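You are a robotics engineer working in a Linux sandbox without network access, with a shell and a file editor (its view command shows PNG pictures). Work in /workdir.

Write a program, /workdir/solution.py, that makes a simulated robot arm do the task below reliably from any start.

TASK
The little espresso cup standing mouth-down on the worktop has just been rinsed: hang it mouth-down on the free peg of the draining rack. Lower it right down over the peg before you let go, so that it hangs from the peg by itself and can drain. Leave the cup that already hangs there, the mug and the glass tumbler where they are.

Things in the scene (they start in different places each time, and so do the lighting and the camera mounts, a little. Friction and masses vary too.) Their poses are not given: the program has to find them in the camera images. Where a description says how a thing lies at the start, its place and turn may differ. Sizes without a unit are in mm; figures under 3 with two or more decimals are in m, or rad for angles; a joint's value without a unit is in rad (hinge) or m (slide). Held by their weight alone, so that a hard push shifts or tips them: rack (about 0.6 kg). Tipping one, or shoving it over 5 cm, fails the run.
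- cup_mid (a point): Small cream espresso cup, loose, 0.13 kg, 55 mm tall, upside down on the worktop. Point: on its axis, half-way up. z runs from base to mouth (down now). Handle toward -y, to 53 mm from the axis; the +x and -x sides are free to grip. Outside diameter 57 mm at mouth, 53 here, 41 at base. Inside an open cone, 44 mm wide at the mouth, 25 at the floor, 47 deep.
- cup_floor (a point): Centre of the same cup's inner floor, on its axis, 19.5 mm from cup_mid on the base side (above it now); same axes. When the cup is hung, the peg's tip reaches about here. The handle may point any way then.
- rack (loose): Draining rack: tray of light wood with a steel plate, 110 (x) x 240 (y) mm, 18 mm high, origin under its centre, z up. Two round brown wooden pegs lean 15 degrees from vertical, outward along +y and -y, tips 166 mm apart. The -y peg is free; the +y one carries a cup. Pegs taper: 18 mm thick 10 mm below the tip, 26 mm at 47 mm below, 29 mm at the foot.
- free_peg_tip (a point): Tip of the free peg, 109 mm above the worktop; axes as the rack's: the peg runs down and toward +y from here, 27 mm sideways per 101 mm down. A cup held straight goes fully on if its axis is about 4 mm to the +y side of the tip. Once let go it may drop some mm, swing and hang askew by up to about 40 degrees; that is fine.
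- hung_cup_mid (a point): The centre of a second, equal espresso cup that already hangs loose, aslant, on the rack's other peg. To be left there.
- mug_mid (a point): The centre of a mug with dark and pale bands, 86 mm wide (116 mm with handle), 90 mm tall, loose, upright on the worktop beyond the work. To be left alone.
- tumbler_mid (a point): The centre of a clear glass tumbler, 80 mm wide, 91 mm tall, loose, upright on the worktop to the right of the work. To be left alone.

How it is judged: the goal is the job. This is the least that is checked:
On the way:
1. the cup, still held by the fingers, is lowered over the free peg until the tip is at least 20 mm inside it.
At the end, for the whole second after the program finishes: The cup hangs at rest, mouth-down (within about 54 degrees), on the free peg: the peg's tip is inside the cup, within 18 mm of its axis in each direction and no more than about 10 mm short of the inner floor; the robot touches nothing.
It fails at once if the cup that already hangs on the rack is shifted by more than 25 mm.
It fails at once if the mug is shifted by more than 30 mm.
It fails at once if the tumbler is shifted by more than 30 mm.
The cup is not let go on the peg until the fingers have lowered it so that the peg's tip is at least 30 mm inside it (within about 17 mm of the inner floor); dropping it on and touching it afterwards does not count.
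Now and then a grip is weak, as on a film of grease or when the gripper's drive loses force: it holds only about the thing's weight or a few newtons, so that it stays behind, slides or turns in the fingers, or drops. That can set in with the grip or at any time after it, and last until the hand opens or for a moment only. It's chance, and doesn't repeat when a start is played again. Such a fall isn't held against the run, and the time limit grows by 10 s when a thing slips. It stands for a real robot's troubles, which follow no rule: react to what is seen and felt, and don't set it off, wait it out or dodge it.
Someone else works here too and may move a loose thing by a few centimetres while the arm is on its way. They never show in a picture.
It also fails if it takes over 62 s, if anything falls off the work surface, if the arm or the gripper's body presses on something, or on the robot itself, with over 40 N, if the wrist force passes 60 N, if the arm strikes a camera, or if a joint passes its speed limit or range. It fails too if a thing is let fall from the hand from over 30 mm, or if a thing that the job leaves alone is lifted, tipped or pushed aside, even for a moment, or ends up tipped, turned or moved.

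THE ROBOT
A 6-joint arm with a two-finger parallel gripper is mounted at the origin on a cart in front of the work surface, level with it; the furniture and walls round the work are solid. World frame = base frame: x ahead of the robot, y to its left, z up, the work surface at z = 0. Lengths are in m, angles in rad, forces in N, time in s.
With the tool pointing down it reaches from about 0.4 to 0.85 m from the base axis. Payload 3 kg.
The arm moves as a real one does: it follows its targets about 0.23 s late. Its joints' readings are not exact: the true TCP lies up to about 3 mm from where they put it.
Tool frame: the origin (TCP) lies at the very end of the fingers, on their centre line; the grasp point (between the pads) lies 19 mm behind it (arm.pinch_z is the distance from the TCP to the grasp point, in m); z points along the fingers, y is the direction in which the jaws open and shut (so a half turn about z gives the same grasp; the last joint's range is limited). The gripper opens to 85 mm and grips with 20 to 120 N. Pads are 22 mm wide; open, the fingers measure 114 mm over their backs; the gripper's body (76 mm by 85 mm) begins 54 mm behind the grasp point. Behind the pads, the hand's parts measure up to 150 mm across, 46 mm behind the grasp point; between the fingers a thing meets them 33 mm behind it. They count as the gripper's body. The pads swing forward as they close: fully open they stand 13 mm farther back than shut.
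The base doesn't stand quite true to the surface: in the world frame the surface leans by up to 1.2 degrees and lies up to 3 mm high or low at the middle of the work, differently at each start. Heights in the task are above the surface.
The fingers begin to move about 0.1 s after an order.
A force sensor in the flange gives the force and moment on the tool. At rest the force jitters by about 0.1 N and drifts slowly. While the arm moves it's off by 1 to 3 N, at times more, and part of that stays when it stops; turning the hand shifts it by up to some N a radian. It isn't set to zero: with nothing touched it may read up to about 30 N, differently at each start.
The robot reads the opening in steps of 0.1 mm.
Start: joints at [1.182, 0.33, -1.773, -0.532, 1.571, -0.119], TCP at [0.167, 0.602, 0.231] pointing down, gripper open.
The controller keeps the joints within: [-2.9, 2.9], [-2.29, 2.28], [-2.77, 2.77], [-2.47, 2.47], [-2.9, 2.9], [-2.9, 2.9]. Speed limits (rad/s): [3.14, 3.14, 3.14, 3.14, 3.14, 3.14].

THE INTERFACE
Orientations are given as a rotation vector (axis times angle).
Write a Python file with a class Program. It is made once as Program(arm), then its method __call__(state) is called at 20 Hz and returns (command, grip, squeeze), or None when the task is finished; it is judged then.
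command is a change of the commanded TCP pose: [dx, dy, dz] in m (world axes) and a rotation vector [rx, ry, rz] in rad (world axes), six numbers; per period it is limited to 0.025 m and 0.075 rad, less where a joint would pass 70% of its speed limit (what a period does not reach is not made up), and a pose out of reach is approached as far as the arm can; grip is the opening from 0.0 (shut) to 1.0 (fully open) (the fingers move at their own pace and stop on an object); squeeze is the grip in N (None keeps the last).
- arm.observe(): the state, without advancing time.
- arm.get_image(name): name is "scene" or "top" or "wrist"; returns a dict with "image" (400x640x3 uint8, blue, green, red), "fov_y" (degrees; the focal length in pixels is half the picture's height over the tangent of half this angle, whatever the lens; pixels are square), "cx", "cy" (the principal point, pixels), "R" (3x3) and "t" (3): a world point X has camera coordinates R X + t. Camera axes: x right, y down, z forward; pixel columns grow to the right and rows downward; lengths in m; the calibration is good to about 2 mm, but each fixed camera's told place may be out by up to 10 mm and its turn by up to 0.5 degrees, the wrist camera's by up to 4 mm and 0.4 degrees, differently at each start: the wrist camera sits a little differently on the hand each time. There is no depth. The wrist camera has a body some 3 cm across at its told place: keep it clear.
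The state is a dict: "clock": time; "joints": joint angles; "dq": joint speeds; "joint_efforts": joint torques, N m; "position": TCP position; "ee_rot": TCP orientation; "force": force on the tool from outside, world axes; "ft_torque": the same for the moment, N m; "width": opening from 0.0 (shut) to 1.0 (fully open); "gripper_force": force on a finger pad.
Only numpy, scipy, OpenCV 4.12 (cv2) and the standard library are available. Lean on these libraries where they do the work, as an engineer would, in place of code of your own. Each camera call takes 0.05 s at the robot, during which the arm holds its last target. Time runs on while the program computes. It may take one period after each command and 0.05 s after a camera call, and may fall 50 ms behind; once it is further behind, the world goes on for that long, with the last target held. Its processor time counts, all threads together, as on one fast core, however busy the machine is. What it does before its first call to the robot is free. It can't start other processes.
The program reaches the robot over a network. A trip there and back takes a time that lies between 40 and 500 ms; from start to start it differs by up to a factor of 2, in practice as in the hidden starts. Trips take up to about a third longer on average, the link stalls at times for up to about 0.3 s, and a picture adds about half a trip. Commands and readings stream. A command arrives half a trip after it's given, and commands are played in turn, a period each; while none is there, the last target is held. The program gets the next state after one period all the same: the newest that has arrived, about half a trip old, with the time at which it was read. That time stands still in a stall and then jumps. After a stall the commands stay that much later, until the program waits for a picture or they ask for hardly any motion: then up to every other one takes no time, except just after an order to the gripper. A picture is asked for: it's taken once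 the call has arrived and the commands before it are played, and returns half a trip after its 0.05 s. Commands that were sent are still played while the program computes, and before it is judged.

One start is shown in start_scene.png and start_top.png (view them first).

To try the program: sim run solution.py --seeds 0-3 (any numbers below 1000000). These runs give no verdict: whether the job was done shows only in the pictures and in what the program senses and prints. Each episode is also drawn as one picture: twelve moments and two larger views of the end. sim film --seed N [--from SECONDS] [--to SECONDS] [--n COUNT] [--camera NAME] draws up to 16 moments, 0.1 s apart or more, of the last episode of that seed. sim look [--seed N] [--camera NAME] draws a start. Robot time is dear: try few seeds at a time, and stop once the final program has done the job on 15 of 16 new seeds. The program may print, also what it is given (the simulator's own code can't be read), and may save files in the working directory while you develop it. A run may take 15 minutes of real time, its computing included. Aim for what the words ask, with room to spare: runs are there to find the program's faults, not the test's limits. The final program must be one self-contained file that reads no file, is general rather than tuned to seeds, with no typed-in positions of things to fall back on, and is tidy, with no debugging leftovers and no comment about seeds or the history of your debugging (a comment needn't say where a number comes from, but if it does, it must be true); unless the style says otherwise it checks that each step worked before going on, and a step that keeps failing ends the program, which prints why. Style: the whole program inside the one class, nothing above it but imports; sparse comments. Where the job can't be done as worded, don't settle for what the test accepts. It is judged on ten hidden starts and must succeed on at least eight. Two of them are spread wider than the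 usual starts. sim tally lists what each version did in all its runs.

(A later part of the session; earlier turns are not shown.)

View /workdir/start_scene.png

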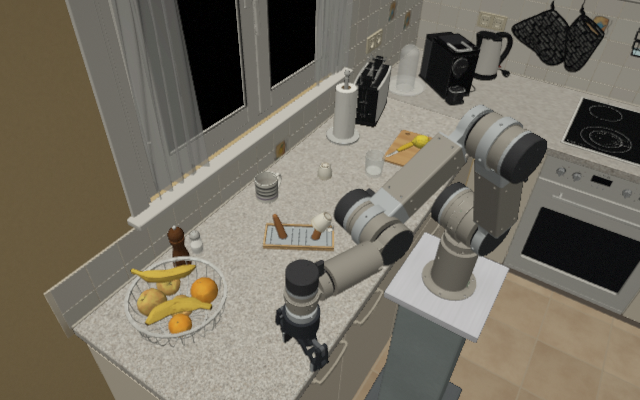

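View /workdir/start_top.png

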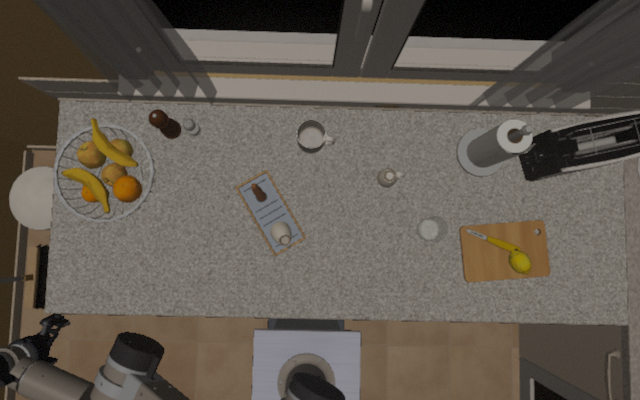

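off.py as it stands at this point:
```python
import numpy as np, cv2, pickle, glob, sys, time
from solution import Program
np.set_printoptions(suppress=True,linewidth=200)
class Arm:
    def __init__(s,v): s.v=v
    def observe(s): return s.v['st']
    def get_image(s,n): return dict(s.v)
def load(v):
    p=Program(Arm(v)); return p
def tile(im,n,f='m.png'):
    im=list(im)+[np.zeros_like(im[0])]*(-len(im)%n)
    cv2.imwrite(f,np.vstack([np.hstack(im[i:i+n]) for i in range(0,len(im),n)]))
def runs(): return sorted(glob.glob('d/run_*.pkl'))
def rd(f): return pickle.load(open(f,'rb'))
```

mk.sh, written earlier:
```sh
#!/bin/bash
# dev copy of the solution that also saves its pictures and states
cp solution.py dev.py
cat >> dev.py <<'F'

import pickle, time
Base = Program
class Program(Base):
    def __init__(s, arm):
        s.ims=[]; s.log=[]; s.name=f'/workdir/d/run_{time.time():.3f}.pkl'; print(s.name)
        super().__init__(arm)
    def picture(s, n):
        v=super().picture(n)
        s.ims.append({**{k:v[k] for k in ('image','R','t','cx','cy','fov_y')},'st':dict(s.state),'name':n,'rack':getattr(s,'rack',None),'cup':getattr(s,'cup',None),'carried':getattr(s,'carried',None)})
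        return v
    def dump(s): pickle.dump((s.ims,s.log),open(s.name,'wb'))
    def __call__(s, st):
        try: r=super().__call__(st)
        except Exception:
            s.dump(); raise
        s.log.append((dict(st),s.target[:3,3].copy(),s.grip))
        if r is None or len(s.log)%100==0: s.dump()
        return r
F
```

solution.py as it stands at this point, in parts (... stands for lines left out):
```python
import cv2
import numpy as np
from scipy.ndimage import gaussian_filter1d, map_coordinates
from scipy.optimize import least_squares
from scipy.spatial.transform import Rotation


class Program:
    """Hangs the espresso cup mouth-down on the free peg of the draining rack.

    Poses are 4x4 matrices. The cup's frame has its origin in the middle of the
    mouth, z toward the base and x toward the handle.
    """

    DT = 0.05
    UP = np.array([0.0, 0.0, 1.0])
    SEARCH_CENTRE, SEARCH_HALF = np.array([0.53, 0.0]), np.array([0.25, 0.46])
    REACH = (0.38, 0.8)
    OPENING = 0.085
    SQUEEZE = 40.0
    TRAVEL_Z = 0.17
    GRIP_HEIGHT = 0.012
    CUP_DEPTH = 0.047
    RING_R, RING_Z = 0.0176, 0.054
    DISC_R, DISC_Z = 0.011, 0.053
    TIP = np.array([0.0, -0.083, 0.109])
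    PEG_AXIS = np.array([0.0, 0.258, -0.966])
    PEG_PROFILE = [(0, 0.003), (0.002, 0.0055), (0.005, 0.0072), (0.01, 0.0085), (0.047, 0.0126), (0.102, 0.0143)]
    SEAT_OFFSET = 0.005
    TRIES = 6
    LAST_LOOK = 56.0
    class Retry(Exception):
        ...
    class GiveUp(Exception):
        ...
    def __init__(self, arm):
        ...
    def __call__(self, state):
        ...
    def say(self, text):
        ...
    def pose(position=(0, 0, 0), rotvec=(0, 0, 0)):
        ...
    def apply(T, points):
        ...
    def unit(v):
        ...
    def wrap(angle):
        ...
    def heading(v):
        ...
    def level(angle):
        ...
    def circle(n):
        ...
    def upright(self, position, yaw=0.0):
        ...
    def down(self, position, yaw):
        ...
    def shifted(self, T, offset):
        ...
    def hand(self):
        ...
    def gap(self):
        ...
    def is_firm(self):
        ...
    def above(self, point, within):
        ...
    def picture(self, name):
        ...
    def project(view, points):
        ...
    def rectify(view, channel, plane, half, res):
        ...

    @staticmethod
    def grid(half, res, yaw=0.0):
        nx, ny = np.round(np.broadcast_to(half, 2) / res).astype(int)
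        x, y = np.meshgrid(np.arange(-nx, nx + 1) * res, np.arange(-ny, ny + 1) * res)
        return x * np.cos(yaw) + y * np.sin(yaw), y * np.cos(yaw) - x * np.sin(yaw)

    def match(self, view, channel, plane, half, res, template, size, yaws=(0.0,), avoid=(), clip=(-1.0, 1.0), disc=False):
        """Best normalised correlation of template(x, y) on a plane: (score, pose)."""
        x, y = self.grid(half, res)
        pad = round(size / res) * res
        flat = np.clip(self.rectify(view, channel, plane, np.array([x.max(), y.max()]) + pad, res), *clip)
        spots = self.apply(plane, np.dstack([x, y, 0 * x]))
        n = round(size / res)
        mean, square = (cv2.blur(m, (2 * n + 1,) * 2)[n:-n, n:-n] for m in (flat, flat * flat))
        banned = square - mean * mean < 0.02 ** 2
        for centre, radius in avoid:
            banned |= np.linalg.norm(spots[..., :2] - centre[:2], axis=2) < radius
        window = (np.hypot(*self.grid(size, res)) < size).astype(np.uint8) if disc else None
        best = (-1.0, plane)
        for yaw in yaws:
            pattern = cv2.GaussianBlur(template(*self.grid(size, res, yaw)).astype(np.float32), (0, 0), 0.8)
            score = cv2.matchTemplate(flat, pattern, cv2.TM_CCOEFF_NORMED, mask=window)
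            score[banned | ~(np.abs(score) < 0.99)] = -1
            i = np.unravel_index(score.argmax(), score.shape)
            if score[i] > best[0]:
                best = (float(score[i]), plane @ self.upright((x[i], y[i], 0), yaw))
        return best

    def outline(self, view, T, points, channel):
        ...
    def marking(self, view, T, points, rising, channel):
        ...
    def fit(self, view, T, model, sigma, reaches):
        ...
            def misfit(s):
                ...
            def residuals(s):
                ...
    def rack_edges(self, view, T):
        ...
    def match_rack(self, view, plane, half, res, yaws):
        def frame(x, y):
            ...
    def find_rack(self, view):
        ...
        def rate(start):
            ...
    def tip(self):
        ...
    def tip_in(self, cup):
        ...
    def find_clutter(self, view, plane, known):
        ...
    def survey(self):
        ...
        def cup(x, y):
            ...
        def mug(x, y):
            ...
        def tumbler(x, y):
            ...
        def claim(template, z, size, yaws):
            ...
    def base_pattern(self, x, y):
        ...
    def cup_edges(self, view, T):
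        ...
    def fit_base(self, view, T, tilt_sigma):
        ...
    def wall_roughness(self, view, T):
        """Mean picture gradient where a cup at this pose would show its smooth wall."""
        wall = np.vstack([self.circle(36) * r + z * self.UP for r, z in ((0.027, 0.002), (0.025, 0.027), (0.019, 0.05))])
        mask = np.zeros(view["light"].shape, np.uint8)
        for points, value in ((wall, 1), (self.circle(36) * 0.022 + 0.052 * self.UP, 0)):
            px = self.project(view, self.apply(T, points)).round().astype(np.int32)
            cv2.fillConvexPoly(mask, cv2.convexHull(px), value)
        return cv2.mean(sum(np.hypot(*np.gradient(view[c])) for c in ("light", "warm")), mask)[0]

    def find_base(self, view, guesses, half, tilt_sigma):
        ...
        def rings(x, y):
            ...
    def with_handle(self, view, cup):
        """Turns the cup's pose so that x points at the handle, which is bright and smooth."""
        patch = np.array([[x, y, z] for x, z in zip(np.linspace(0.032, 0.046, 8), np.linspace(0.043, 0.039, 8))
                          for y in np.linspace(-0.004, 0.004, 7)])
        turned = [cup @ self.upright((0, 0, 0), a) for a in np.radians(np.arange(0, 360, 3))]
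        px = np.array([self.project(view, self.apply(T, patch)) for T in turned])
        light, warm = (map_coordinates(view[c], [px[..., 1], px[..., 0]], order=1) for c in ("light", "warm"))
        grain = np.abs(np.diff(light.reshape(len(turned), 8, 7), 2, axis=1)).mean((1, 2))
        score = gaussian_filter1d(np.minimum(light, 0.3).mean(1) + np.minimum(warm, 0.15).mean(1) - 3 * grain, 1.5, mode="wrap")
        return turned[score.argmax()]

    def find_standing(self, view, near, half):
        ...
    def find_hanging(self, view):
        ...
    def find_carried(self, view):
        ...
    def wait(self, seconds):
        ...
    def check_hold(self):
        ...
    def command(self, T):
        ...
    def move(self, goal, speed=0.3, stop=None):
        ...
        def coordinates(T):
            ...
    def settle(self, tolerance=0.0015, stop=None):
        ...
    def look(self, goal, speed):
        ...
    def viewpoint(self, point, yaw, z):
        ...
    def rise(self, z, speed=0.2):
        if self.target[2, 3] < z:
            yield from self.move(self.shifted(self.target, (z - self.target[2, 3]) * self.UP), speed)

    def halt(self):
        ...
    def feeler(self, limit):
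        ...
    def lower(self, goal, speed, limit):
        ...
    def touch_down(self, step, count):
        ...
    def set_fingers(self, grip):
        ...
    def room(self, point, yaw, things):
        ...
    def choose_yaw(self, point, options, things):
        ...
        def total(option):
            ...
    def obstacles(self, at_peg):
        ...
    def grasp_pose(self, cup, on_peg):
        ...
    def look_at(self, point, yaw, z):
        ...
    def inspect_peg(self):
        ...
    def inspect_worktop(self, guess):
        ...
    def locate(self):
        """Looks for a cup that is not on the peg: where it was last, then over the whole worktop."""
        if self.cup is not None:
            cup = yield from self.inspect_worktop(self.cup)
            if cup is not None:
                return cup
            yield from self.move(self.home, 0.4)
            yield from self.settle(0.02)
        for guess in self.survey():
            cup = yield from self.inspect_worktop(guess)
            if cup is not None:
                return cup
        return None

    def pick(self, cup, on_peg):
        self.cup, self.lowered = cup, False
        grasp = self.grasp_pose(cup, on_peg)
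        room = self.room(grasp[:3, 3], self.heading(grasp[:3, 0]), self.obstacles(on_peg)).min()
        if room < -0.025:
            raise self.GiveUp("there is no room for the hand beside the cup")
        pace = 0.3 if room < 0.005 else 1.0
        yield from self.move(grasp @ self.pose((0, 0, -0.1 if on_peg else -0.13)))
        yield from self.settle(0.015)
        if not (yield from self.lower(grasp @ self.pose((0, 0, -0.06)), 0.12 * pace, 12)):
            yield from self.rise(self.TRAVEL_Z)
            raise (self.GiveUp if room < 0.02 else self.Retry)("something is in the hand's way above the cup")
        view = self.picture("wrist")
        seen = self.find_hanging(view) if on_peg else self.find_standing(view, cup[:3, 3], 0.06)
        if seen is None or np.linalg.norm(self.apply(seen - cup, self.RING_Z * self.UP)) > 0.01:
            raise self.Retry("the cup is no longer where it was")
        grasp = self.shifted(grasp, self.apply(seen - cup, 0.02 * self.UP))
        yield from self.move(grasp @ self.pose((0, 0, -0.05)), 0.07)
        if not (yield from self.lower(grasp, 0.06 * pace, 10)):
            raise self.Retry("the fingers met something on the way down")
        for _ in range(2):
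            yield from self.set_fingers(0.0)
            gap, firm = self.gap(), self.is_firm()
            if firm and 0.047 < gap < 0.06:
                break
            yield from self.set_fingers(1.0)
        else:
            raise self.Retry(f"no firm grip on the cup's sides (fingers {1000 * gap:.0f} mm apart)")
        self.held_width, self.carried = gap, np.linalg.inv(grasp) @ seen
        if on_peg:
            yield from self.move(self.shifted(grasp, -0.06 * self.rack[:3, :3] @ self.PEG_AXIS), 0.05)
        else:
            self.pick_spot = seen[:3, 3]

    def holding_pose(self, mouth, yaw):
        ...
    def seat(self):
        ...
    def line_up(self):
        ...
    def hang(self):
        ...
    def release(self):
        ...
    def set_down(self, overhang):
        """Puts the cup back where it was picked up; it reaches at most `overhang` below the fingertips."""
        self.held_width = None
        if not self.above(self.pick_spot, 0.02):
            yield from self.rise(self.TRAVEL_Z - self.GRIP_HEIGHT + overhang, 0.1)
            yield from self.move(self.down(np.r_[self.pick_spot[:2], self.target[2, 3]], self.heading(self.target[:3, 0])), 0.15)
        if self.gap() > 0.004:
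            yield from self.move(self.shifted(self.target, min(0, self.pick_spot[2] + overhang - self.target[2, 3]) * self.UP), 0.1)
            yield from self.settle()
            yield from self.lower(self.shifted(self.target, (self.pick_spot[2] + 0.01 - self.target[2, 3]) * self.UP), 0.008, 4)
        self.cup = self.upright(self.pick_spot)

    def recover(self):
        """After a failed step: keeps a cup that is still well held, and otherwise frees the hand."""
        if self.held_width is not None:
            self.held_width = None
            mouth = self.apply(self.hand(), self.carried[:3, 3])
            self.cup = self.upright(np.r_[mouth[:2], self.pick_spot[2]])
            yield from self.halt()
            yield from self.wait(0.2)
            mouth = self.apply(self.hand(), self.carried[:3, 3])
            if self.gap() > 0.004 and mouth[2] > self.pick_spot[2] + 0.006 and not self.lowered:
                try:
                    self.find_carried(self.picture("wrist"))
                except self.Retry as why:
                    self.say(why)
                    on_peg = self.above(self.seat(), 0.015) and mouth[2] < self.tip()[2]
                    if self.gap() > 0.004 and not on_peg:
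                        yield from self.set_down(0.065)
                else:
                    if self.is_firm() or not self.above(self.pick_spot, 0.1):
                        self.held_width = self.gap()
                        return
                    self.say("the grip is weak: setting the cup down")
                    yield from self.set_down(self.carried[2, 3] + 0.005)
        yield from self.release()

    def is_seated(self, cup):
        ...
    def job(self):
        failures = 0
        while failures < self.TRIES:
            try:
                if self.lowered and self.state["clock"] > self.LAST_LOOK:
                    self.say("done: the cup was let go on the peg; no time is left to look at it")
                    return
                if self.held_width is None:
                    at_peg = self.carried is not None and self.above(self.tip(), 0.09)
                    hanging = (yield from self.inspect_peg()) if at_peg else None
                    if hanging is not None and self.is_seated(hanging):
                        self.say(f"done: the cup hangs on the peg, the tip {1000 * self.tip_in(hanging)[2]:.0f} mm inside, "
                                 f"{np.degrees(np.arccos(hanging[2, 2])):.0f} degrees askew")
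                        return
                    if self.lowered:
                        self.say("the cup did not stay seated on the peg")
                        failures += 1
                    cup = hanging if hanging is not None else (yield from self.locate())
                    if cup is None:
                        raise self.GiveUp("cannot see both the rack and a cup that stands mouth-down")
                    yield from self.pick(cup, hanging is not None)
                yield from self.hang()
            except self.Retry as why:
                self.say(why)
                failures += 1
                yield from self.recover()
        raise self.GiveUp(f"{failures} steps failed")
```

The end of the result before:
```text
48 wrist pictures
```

```bash
cd /workdir; cat > t13.py <<'E'
from off import *
from scipy.ndimage import gaussian_filter1d, map_coordinates
D=[]
for f in runs():
    v=rd(f)[0]
    if len(v)<3 or v[2]['cup'] is None or v[2]['name']!='wrist': continue
    truth=Program.heading(v[2]['cup'][:3,0])
    for k in (1,2):
        p=load(v[k]); view=p.picture('wrist'); c=p.find_standing(view,v[2]['cup'][:3,3],.06)
        if c is not None: D.append((p,view,c,truth,k))
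for r0,r1,z0,z1 in ((32,46,43,39),(30,44,43,39),(30,42,42,38),(30,44,40,33),(30,44,38,30),(29,42,40,35),(30,45,36,28),(30,44,34,30)):
    patch=np.array([[x,y,z] for x,z in zip(np.linspace(r0,r1,8),np.linspace(z0,z1,8)) for y in np.linspace(-4,4,7)])*1e-3
    M={1:[],2:[]};E=[]
    for p,view,c,truth,k in D:
        A=np.radians(np.arange(0,360,3)); px=np.array([p.project(view,p.apply(c@p.upright((0,0,0),a),patch)) for a in A])
        l,w=(map_coordinates(view[ch],[px[...,1],px[...,0]],order=1) for ch in('light','warm'))
        g=np.abs(np.diff(l.reshape(len(A),8,7),2,axis=1)).mean((1,2))
        s=gaussian_filter1d(np.minimum(l,.3).mean(1)+np.minimum(w,.15).mean(1)-3*g,1.5,mode='wrap')
        d=abs(p.wrap(A-truth)); M[k].append(s[d<.15].max()-s[d>.35].max()); E.append(np.degrees(d[s.argmax()]))
    print(r0,r1,z0,z1,len(D),'overhead min %.2f  oblique min %.2f  worst err %.0f'%(min(M[1]),min(M[2]),max(E)))
E
python3 t13.py
```

```text
32 46 43 39 46 overhead min 0.18  oblique min -0.00  worst err 51
30 44 43 39 46 overhead min 0.26  oblique min 0.06  worst err 6
30 42 42 38 46 overhead min 0.24  oblique min 0.16  worst err 3
30 44 40 33 46 overhead min 0.26  oblique min 0.14  worst err 3
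30 44 38 30 46 overhead min 0.25  oblique min 0.16  worst err 3
29 42 40 35 46 overhead min 0.24  oblique min 0.19  worst err 3
30 45 36 28 46 overhead min 0.26  oblique min 0.21  worst err 3
30 44 34 30 46 overhead min 0.27  oblique min 0.26  worst err 3
```

```bash
cd /workdir; python3 - <<'E'
s=open('solution.py').read()
def rep(a,b):
    global s
    assert s.count(a)==1,a
    s=s.replace(a,b)
rep("np.linspace(0.032, 0.046, 8), np.linspace(0.043, 0.039, 8)","np.linspace(0.03, 0.044, 8), np.linspace(0.036, 0.03, 8)")
rep('''        score = gaussian_filter1d(np.minimum(light, 0.3).mean(1) + np.minimum(warm, 0.15).mean(1) - 3 * grain, 1.5, mode="wrap")
        return turned[score.argmax()]''','''        score = np.minimum(light, 0.3).mean(1) + np.minimum(warm, 0.15).mean(1) - 3 * grain
        return turned[gaussian_filter1d(score, 1.5, mode="wrap").argmax()]''')
rep('''        for guess in self.survey():
            cup = yield from self.inspect_worktop(guess)
            if cup is not None:
''','''        for guess in self.survey():
            cup = yield from self.inspect_worktop(guess)
            if cup is not None:
                self.clutter = self.clutter[np.linalg.norm(self.clutter - guess[:2, 3], axis=1) > 0.06]
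''')
rep('''        room = self.room(grasp[:3, 3], self.heading(grasp[:3, 0]), self.obstacles(on_peg)).min()
        if room < -0.025:
''','''        spot, yaw = grasp[:3, 3], self.heading(grasp[:3, 0])
        room = self.room(spot, yaw, self.obstacles(on_peg)).min()
        if self.room(spot, yaw, self.bystanders).min() < -0.025:
''')
rep('''yaws=(0.0,), avoid=(), clip=(-1.0, 1.0), disc=False):''','''yaws=(0.0,), avoid=(),
              clip=(-1.0, 1.0), disc=False):''')
rep('''        pad = round(size / res) * res
        flat = np.clip(self.rectify(view, channel, plane, np.array([x.max(), y.max()]) + pad, res), *clip)
        spots = self.apply(plane, np.dstack([x, y, 0 * x]))
        n = round(size / res)
''','''        n = round(size / res)
        flat = np.clip(self.rectify(view, channel, plane, np.array([x.max(), y.max()]) + n * res, res), *clip)
        spots = self.apply(plane, np.dstack([x, y, 0 * x]))
        # Correlation means nothing on blank patches, such as those outside the picture.
''')
rep('''        wall = np.vstack([self.circle(36) * r + z * self.UP for r, z in ((0.027, 0.002), (0.025, 0.027), (0.019, 0.05))])
''','''        profile = ((0.027, 0.002), (0.025, 0.027), (0.019, 0.05))
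        wall = np.vstack([self.circle(36) * r + z * self.UP for r, z in profile])
''')
rep('''            yield from self.move(self.down(np.r_[self.pick_spot[:2], self.target[2, 3]], self.heading(self.target[:3, 0])), 0.15)
        if self.gap() > 0.004:
            yield from self.move(self.shifted(self.target, min(0, self.pick_spot[2] + overhang - self.target[2, 3]) * self.UP), 0.1)
            yield from self.settle()
            yield from self.lower(self.shifted(self.target, (self.pick_spot[2] + 0.01 - self.target[2, 3]) * self.UP), 0.008, 4)
''','''            over_spot = np.r_[self.pick_spot[:2], self.target[2, 3]]
            yield from self.move(self.down(over_spot, self.heading(self.target[:3, 0])), 0.15)
        if self.gap() > self.EMPTY_GAP:
            yield from self.move(self.at_height(min(self.target[2, 3], self.pick_spot[2] + overhang)), 0.1)
            yield from self.settle()
            yield from self.lower(self.at_height(self.pick_spot[2] + 0.01), 0.008, 4)
''')
s=s.replace("self.gap() > 0.004","self.gap() > self.EMPTY_GAP")
rep("    SQUEEZE =","    EMPTY_GAP = 0.004\n    SQUEEZE =")
rep("self.move(self.shifted(self.target, (z - self.target[2, 3]) * self.UP), speed)","self.move(self.at_height(z), speed)")
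rep('''    def rise(''','''    def at_height(self, z):
        return self.shifted(self.target, (z - self.target[2, 3]) * self.UP)

    def rise(''')
rep('''                        self.say(f"done: the cup hangs on the peg, the tip {1000 * self.tip_in(hanging)[2]:.0f} mm inside, "
                                 f"{np.degrees(np.arccos(hanging[2, 2])):.0f} degrees askew")
''','''                        depth, lean = 1000 * self.tip_in(hanging)[2], np.degrees(np.arccos(hanging[2, 2]))
                        self.say(f"done: the cup hangs {lean:.0f} degrees askew, the peg's tip {depth:.0f} mm inside")
''')
rep('''    Poses are 4x4 matrices. The cup's frame has its origin in the middle of the
    mouth, z toward the base and x toward the handle.
''','''    The top camera gives rough places; edge models fitted to wrist pictures give exact ones.
    Poses are 4x4 matrices. The cup's frame has its origin in the middle of the mouth, z toward
    the base and x toward the handle. Steps are generators that yield one command per period.
''')
open('solution.py','w').write(s)
E
awk 'length>120{print FNR": "$0}' solution.py; sed -n 330,452p solution.py; ./mk.sh
cp dev.py weak.py; cat >> weak.py <<'E'

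# test only: fakes the readings of a weak grip during the first lift
Logged = Program
class Program(Logged):
    done=False
    def is_firm(s): return False if s.done=='weak' else super().is_firm()
    def check_hold(s):
        if s.done is False and s.held_width is not None and s.state['position'][2]>.05:
            s.done='weak'; raise s.Retry('TEST weak')
        if s.done=='weak' and s.grip==1: s.done=True
        super().check_hold()
E
sim run weak.py --seeds 28
```

```text
    def fit_base(self, view, T, tilt_sigma):
        sigma = [0.01] * 3 + [tilt_sigma] * 2 + [1e-3]
        fits = [self.fit(view, T, self.cup_edges, sigma, reaches) for reaches in ((2, 2, 2), (4, 3, 2, 2))]
        return max(((pose, shares.mean()) for pose, shares in fits), key=lambda f: f[1])

    def wall_roughness(self, view, T):
        """Mean picture gradient where a cup at this pose would show its smooth wall."""
        profile = ((0.027, 0.002), (0.025, 0.027), (0.019, 0.05))
        wall = np.vstack([self.circle(36) * r + z * self.UP for r, z in profile])
        mask = np.zeros(view["light"].shape, np.uint8)
        for points, value in ((wall, 1), (self.circle(36) * 0.022 + 0.052 * self.UP, 0)):
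            px = self.project(view, self.apply(T, points)).round().astype(np.int32)
            cv2.fillConvexPoly(mask, cv2.convexHull(px), value)
        return cv2.mean(sum(np.hypot(*np.gradient(view[c])) for c in ("light", "warm")), mask)[0]

    def find_base(self, view, guesses, half, tilt_sigma):
        """The cup's pose from the rings on its base, near one of the guesses; None if not seen."""
        def rings(x, y):
            return self.base_pattern(x, y) + 0.5 * (np.hypot(x, y) > self.RING_R)

        lift = self.pose(self.RING_Z * self.UP)
        matches = [self.match(view, "light", g @ lift, half, 0.001, rings, 0.019, clip=(-0.6, 1.0), disc=True)
                   for g in guesses]
        best = sorted(matches, key=lambda m: -m[0])[:2]
        T, share = max((self.fit_base(view, T @ np.linalg.inv(lift), tilt_sigma) for _, T in best), key=lambda f: f[1])
        return T if share > 0.52 else None

    def with_handle(self, view, cup):
        """Turns the cup's pose so that x points at the handle, which is bright and smooth."""
        patch = np.array([[x, y, z] for x, z in zip(np.linspace(0.03, 0.044, 8), np.linspace(0.036, 0.03, 8))
                          for y in np.linspace(-0.004, 0.004, 7)])
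        turned = [cup @ self.upright((0, 0, 0), a) for a in np.radians(np.arange(0, 360, 3))]
        px = np.array([self.project(view, self.apply(T, patch)) for T in turned])
        light, warm = (map_coordinates(view[c], [px[..., 1], px[..., 0]], order=1) for c in ("light", "warm"))
        grain = np.abs(np.diff(light.reshape(len(turned), 8, 7), 2, axis=1)).mean((1, 2))
        score = np.minimum(light, 0.3).mean(1) + np.minimum(warm, 0.15).mean(1) - 3 * grain
        return turned[gaussian_filter1d(score, 1.5, mode="wrap").argmax()]

    def find_standing(self, view, near, half):
        cup = self.find_base(view, [self.upright(near)], half, 0.002)
        return cup if cup is not None and abs(cup[2, 3]) < 0.03 else None

    def find_hanging(self, view):
        """The pose of a cup on the free peg, however askew; None if there is none."""
        tilts = [np.zeros(3)] + [a * d for a, n in ((0.3, 6), (0.6, 10)) for d in self.circle(n)]
        guesses = [self.pose(self.tip(), tilt) @ self.pose(-self.CUP_DEPTH * self.UP) for tilt in tilts]
        cup = self.find_base(view, guesses, 0.025, 0.2)
        if cup is None:
            return None
        # A circle looks the same when its axis is mirrored about the line of sight.
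        base = self.apply(cup, self.RING_Z * self.UP)
        mirror = self.pose(base, np.pi * self.unit(view["eye"] - base)) @ self.pose(-base)
        twin, _ = self.fit_base(view, mirror @ cup, 0.2)
        cup = min((cup, twin), key=lambda T: self.wall_roughness(view, T))
        tip = self.tip_in(cup)
        return cup if np.hypot(*tip[:2]) < 0.025 and 0 < tip[2] < 0.06 else None

    def find_carried(self, view):
        """Updates the held cup's pose in the tool frame, as it may slide or turn in the fingers."""
        pivot = self.pose((0, 0, -0.008))
        guesses = [view["hand"] @ pivot @ self.pose(rotvec=(0, a, 0)) @ np.linalg.inv(pivot) @ self.carried
                   for a in np.radians(np.arange(-40, 41, 10))]
        cup = self.find_base(view, guesses, 0.025, 0.1)
        carried = None if cup is None else np.linalg.inv(view["hand"]) @ cup
        if carried is None or carried[2, 2] > -0.75 or np.linalg.norm(carried[:3, 3]) > 0.055:
            raise self.Retry("the cup does not sit right in the fingers")
        if carried[:3, 2] @ self.carried[:3, 2] > np.cos(0.08):
            # Rings tell a tilt only roughly, so a small one is not believed.
            slide = self.apply(carried - self.carried, self.RING_Z * self.UP)
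            cup, _ = self.fit_base(view, view["hand"] @ self.shifted(self.carried, slide), 0.0005)
            carried = np.linalg.inv(view["hand"]) @ cup
        self.carried = carried

    # Motion

    def wait(self, seconds):
        for _ in range(round(seconds / self.DT)):
            self.check_hold()
            yield np.zeros(6)

    def check_hold(self):
        if self.held_width is not None and abs(self.held_width - self.gap()) > 0.0012:
            raise self.Retry("the cup slipped in the fingers")

    def command(self, T):
        turn = Rotation.from_matrix(T[:3, :3] @ self.target[:3, :3].T).as_rotvec()
        step = np.r_[T[:3, 3] - self.target[:3, 3], turn]
        self.target = T
        return step

    def move(self, goal, speed=0.3, stop=None):
        """Eases to a pose, round the base, turning the way that the last joint allows."""
        def coordinates(T):
            azimuth = self.heading(T[:3, 3])
            swing = Rotation.align_vectors(T[:3, 2], -self.UP)[0]
            yaw = self.heading(swing.inv().apply(T[:3, 0]))
            return np.r_[np.hypot(*T[:2, 3]), azimuth, T[2, 3], azimuth + self.wrap(yaw - azimuth), swing.as_rotvec()]

        a, b = coordinates(self.target), coordinates(goal)
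        d = b - a
        length = np.linalg.norm([d[0], d[1] * max(a[0], b[0]), d[2]])
        n = int(np.ceil(max(length / speed, np.linalg.norm(d[3:]) / 1.3, abs(d[3] - d[1]) / 1.6, 0.1) / self.DT))
        ramp = min(n, 6)
        pace = np.convolve(np.ones(n), np.ones(ramp))
        for u in np.cumsum(pace) / pace.sum():
            self.check_hold()
            if stop and stop():
                return False
            c = a + u * d
            T = self.pose(rotvec=c[4:]) @ self.down((0, 0, 0), c[3])
            yield self.command(self.shifted(T, c[0] * self.level(c[1]) + c[2] * self.UP))
        return True

    def settle(self, tolerance=0.0015, stop=None):
        """Waits until the readings show the arm at its target, or at rest short of it."""
        for tick in range(40):
            error = np.linalg.inv(self.target) @ self.hand()
            off = np.linalg.norm(error[:3, 3]) + 0.15 * Rotation.from_matrix(error[:3, :3]).magnitude()
            if stop and stop():
                return False
            if tick > 2 and off < tolerance or tick > 20 and np.abs(self.state["dq"]).max() < 0.01:
                break
            yield from self.wait(self.DT)
seed 28: ran (46.57 s, 1.42 s of it while the program computed)
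  peaks (forces smoothed over 0.04 s; joint_speed as a share of its limit): {'wrist_N': 34.32, 'joint_speed': 0.42}
  printed:
    /workdir/d/run_1799223460.612.pkl
     10.7 s: TEST weak
     11.9 s: the grip is weak: setting the cup down
     44.9 s: done: the cup hangs 5 degrees askew, the peg's tip 49 mm inside
seed 28 drawn, picture: /workdir/pics/film_28_28.png
1 run
```

```bash
cd /workdir; python3 - <<'E'
s=open('solution.py').read()
a="            yield from self.lower(self.at_height(self.pick_spot[2] + 0.01), 0.008, 4)\n"
assert a in s
s=s.replace(a,"            yield from self.touch_down(0.0025, int((self.target[2, 3] - self.pick_spot[2] - 0.008) / 0.0025))\n")
open('solution.py','w').write(s)
E
sim run solution.py --seeds 1001-1008
```

```text
seed 1001: ran (27.64 s, 1.57 s of it while the program computed)
  peaks (forces smoothed over 0.04 s; joint_speed as a share of its limit): {'wrist_N': 7.77, 'joint_speed': 0.2}; upsets: ['cup was moved 31 mm at 3.6 s']
  printed:
     25.9 s: done: the cup hangs 3 degrees askew, the peg's tip 50 mm inside
seed 1002: ran (27.46 s, 1.39 s of it while the program computed)
  peaks (forces smoothed over 0.04 s; joint_speed as a share of its limit): {'wrist_N': 10.3, 'joint_speed': 0.21}
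  printed:
     25.7 s: done: the cup hangs 5 degrees askew, the peg's tip 50 mm inside
seed 1003: ran (26.75 s, 1.75 s of it while the program computed)
  peaks (forces smoothed over 0.04 s; joint_speed as a share of its limit): {'wrist_N': 8.12, 'joint_speed': 0.2}; upsets: ['cup was moved 34 mm at 2.6 s']
  printed:
     25.0 s: done: the cup hangs 6 degrees askew, the peg's tip 49 mm inside
seed 1004: ran (26.18 s, 1.51 s of it while the program computed)
  peaks (forces smoothed over 0.04 s; joint_speed as a share of its limit): {'wrist_N': 8.61, 'joint_speed': 0.21}; upsets: ['cup was moved 32 mm at 2.8 s']
  printed:
     24.5 s: done: the cup hangs 1 degrees askew, the peg's tip 50 mm inside
seed 1005: ran (28.25 s, 1.39 s of it while the program computed)
  peaks (forces smoothed over 0.04 s; joint_speed as a share of its limit): {'wrist_N': 8.26, 'joint_speed': 0.27}
  printed:
     26.6 s: done: the cup hangs 1 degrees askew, the peg's tip 49 mm inside
seed 1006: ran (29.69 s, 1.53 s of it while the program computed)
  peaks (forces smoothed over 0.04 s; joint_speed as a share of its limit): {'wrist_N': 7.15, 'joint_speed': 0.2}; upsets: ['cup was moved 27 mm at 3.3 s']
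  printed:
     28.0 s: done: the cup hangs 4 degrees askew, the peg's tip 50 mm inside
seed 1007: ran (29.82 s, 1.49 s of it while the program computed)
  peaks (forces smoothed over 0.04 s; joint_speed as a share of its limit): {'wrist_N': 12.22, 'joint_speed': 0.21}; upsets: ['cup was moved 19 mm at 2.8 s']
  printed:
     28.1 s: done: the cup hangs 1 degrees askew, the peg's tip 49 mm inside
seed 1008: ran (29.42 s, 1.48 s of it while the program computed)
  peaks (forces smoothed over 0.04 s; joint_speed as a share of its limit): {'wrist_N': 9.74, 'joint_speed': 0.26}; upsets: ['cup was moved 19 mm at 3.4 s']
  printed:
     27.7 s: done: the cup hangs 1 degrees askew, the peg's tip 50 mm inside
seed 1001 drawn, picture: /workdir/pics/film_36_1001.png
seed 1002 drawn, picture: /workdir/pics/film_36_1002.png
seed 1003 drawn, picture: /workdir/pics/film_36_1003.png
seed 1004 drawn, picture: /workdir/pics/film_36_1004.png
seed 1005 drawn, picture: /workdir/pics/film_36_1005.png
seed 1006 drawn, picture: /workdir/pics/film_36_1006.png
seed 1007 drawn, picture: /workdir/pics/film_36_1007.png
seed 1008 drawn, picture: /workdir/pics/film_36_1008.png
8 run
```

```bash
cd /workdir; sim run solution.py --seeds 1009-1016 | grep -v drawn; sim tally | tail -3; python3 -c "
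import cv2,glob,numpy as np
im=[cv2.resize(cv2.imread(glob.glob(f'pics/film_*_{s}.png')[-1])[675:],(660,248),interpolation=cv2.INTER_AREA) for s in range(1001,1017)]
im+=[0*im[0]]*2
cv2.imwrite('m.png',np.vstack([np.hstack(im[i:i+3]) for i in range(0,18,3)]))"
```

View /workdir/m.png

```text
seed 1009: ran (26.81 s, 1.4 s of it while the program computed)
  peaks (forces smoothed over 0.04 s; joint_speed as a share of its limit): {'wrist_N': 11.18, 'joint_speed': 0.26}; upsets: ['cup was moved 32 mm at 2.8 s']
  printed:
     25.1 s: done: the cup hangs 3 degrees askew, the peg's tip 49 mm inside
seed 1010: ran (42.68 s, 1.69 s of it while the program computed)
  peaks (forces smoothed over 0.04 s; joint_speed as a share of its limit): {'wrist_N': 13.47, 'joint_speed': 0.43}
  printed:
     11.0 s: the cup slipped in the fingers
     40.9 s: done: the cup hangs 4 degrees askew, the peg's tip 50 mm inside
seed 1011: ran (27.03 s, 1.57 s of it while the program computed)
  peaks (forces smoothed over 0.04 s; joint_speed as a share of its limit): {'wrist_N': 8.52, 'joint_speed': 0.2}; upsets: ['cup was moved 32 mm at 2.9 s']
  printed:
     25.2 s: done: the cup hangs 2 degrees askew, the peg's tip 49 mm inside
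seed 1012: ran (26.82 s, 1.52 s of it while the program computed)
  peaks (forces smoothed over 0.04 s; joint_speed as a share of its limit): {'wrist_N': 6.05, 'joint_speed': 0.22}
  printed:
     25.2 s: done: the cup hangs 1 degrees askew, the peg's tip 50 mm inside
seed 1013: ran (37.39 s, 1.53 s of it while the program computed)
  peaks (forces smoothed over 0.04 s; joint_speed as a share of its limit): {'wrist_N': 13.08, 'joint_speed': 0.26}; upsets: ['cup was moved 30 mm at 3.3 s']
  printed:
     10.4 s: the cup slipped in the fingers
     35.8 s: done: the cup hangs 27 degrees askew, the peg's tip 49 mm inside
seed 1014: ran (27.63 s, 1.49 s of it while the program computed)
  peaks (forces smoothed over 0.04 s; joint_speed as a share of its limit): {'wrist_N': 7.67, 'joint_speed': 0.2}
  printed:
     25.9 s: done: the cup hangs 2 degrees askew, the peg's tip 49 mm inside
seed 1015: ran (29.82 s, 1.25 s of it while the program computed)
  peaks (forces smoothed over 0.04 s; joint_speed as a share of its limit): {'wrist_N': 8.26, 'joint_speed': 0.25}; upsets: ['cup was moved 29 mm at 3.9 s']
  printed:
     28.0 s: done: the cup hangs 4 degrees askew, the peg's tip 49 mm inside
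seed 1016: ran (43.46 s, 1.59 s of it while the program computed)
  peaks (forces smoothed over 0.04 s; joint_speed as a share of its limit): {'wrist_N': 11.89, 'joint_speed': 0.42}; upsets: ['cup was moved 24 mm at 2.9 s']
  printed:
      9.7 s: the cup slipped in the fingers
     26.7 s: the cup slipped in the fingers
     41.6 s: done: the cup hangs 1 degrees askew, the peg's tip 49 mm inside
8 run
version 8, dev.py: 4 runs, on seeds 20,22,32,37; peak wrist force 9 N, highest fall 0 mm, largest shift of a thing to be left alone 1 mm
version 9, weak.py: 1 runs, on seeds 28; peak wrist force 34 N, highest fall 1 mm, largest shift of a thing to be left alone 0 mm
version 10, solution.py as it stands: 16 runs, on seeds 1001-1016; peak wrist force 14 N, highest fall 0 mm, largest shift of a thing to be left alone 0 mm
```

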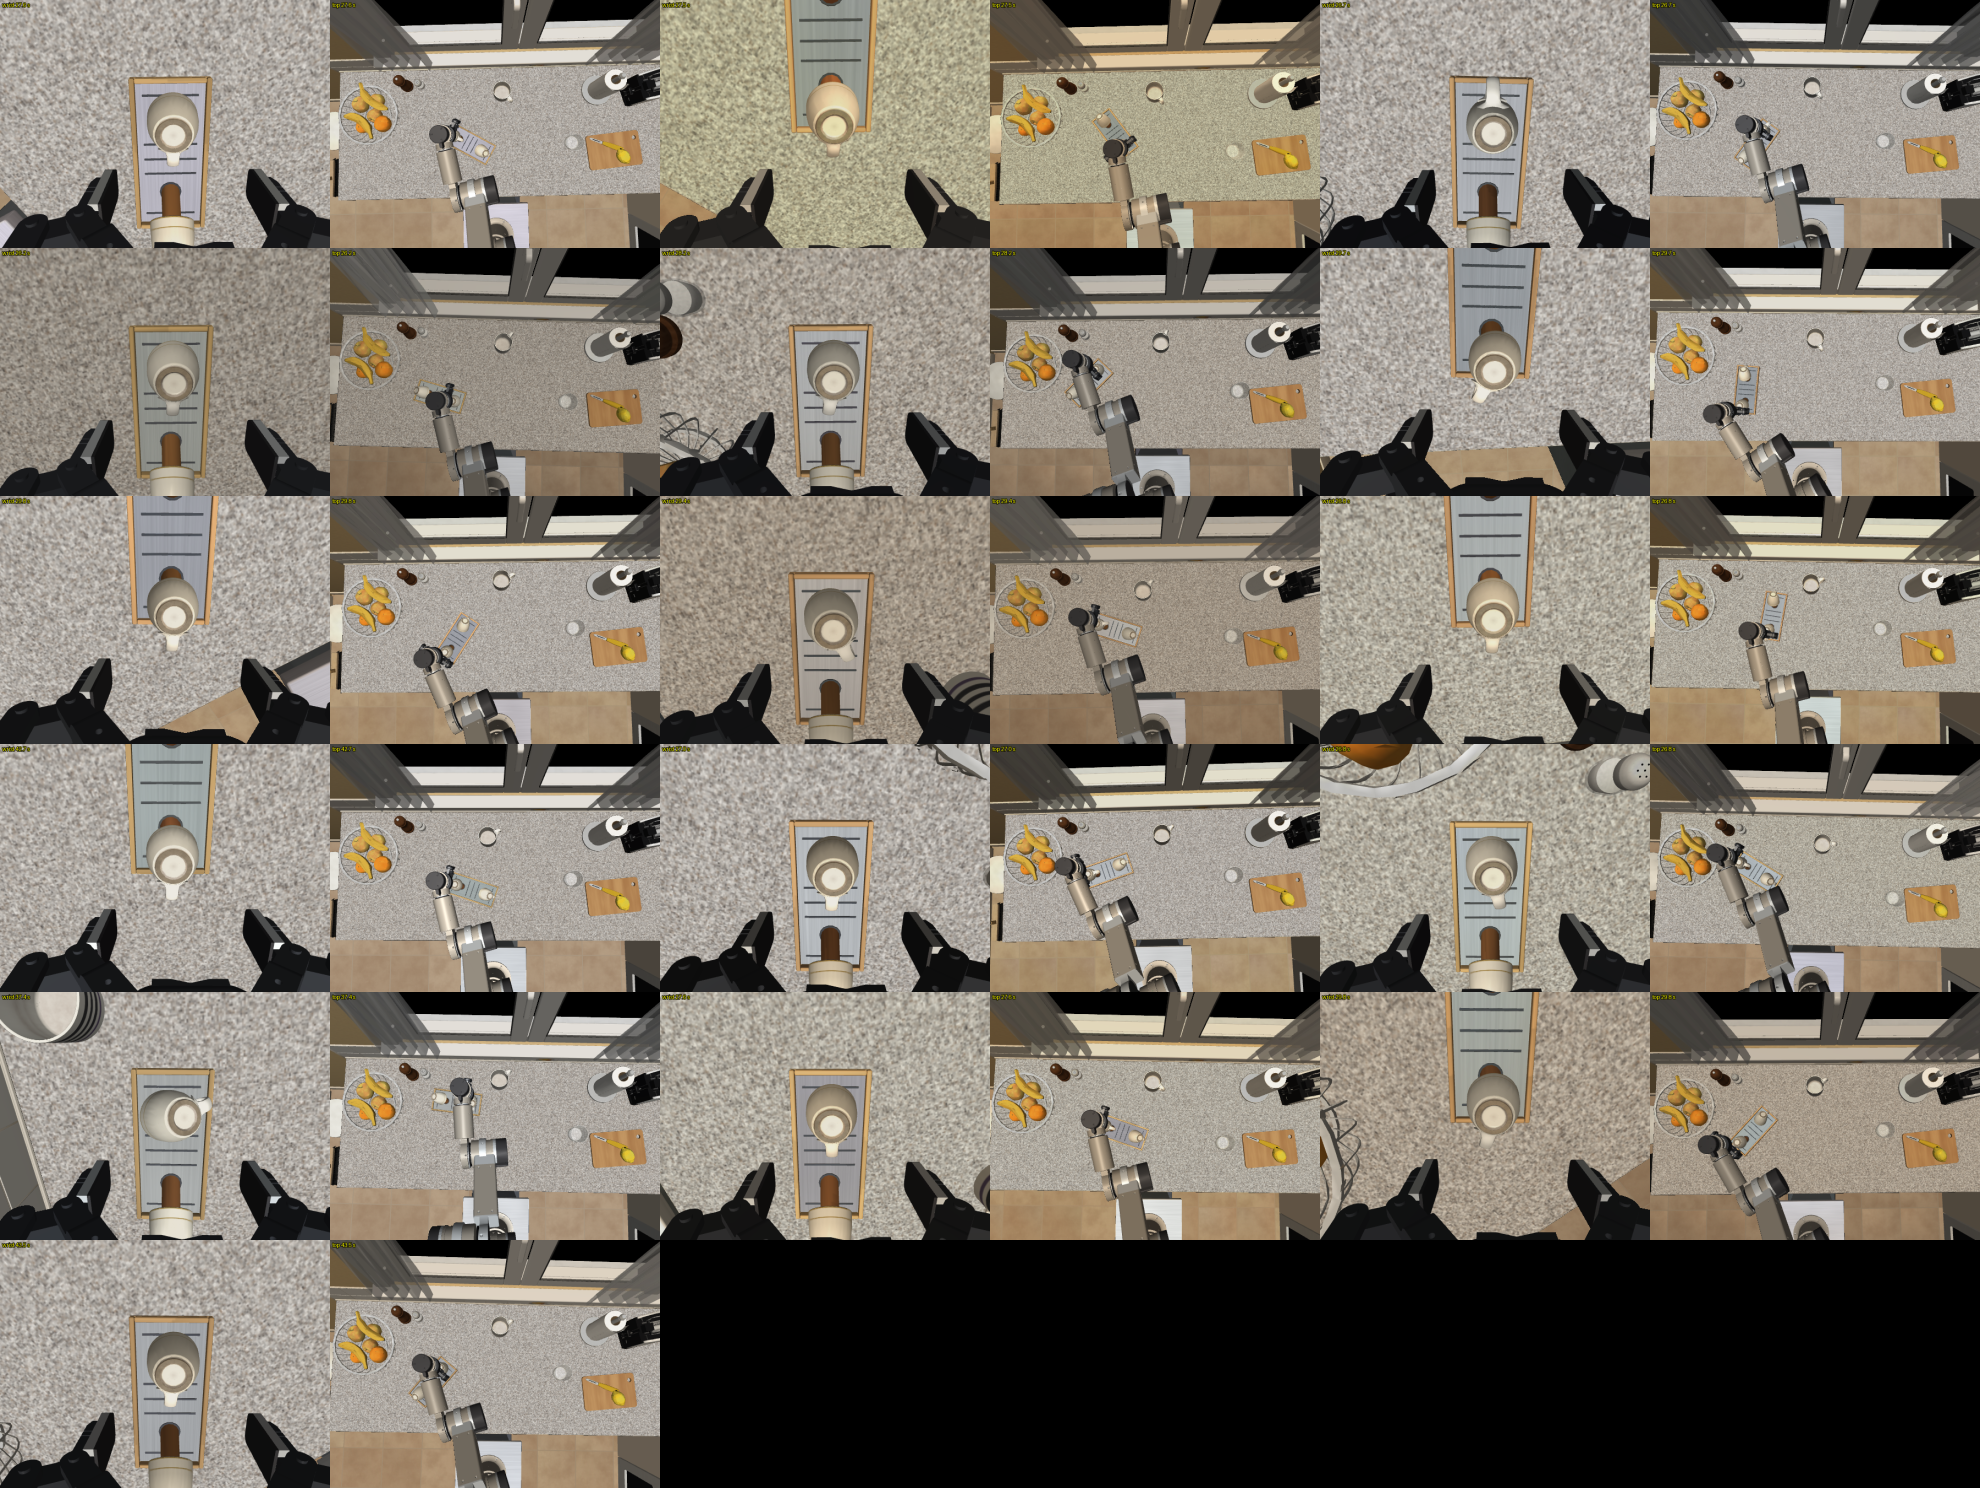

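```bash
cd /workdir; a=$(sim film --seed 1016 --from 9 --to 30 --n 16 --camera wrist | sed 's/picture: //'); b=$(sim film --seed 1010 --from 10 --to 14 --n 8 --camera wrist| sed 's/picture: //'); c=$(sim film --seed 1013 --from 9.5 --to 13.5 --n 8 --camera wrist| sed 's/picture: //'); python3 -c "
import cv2,numpy as np
cv2.imwrite('m.png',np.vstack([cv2.imread(f) for f in ('$a','$b','$c')]))"; grep -n 'DBG\|seed\|open(' solution.py; wc -l solution.py
```

View /workdir/m.png

```text
750 solution.py
```

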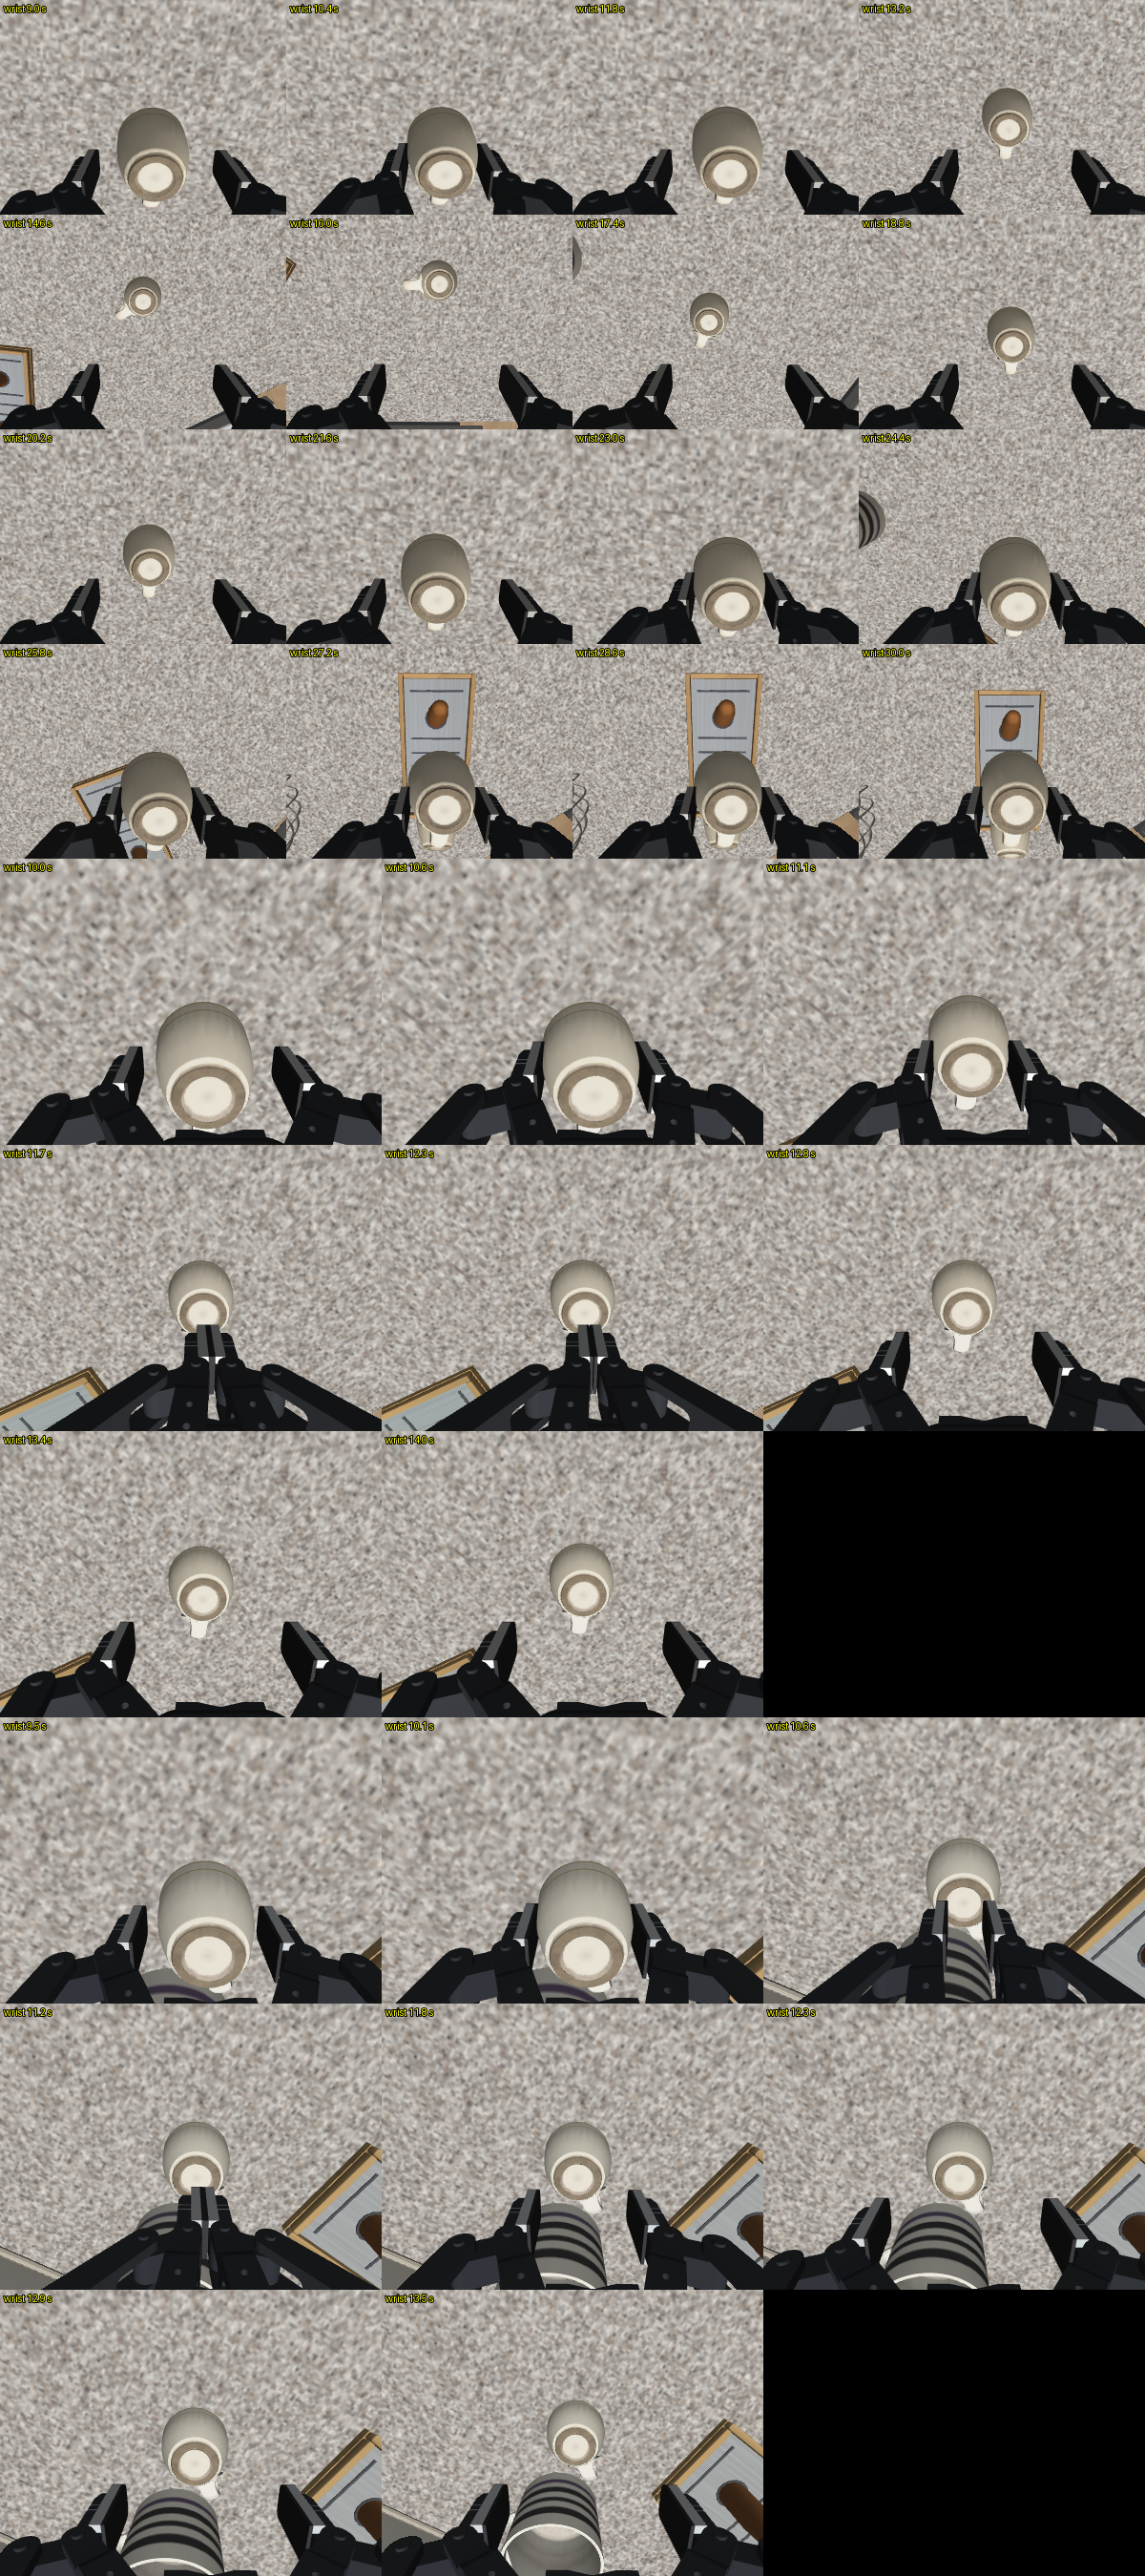

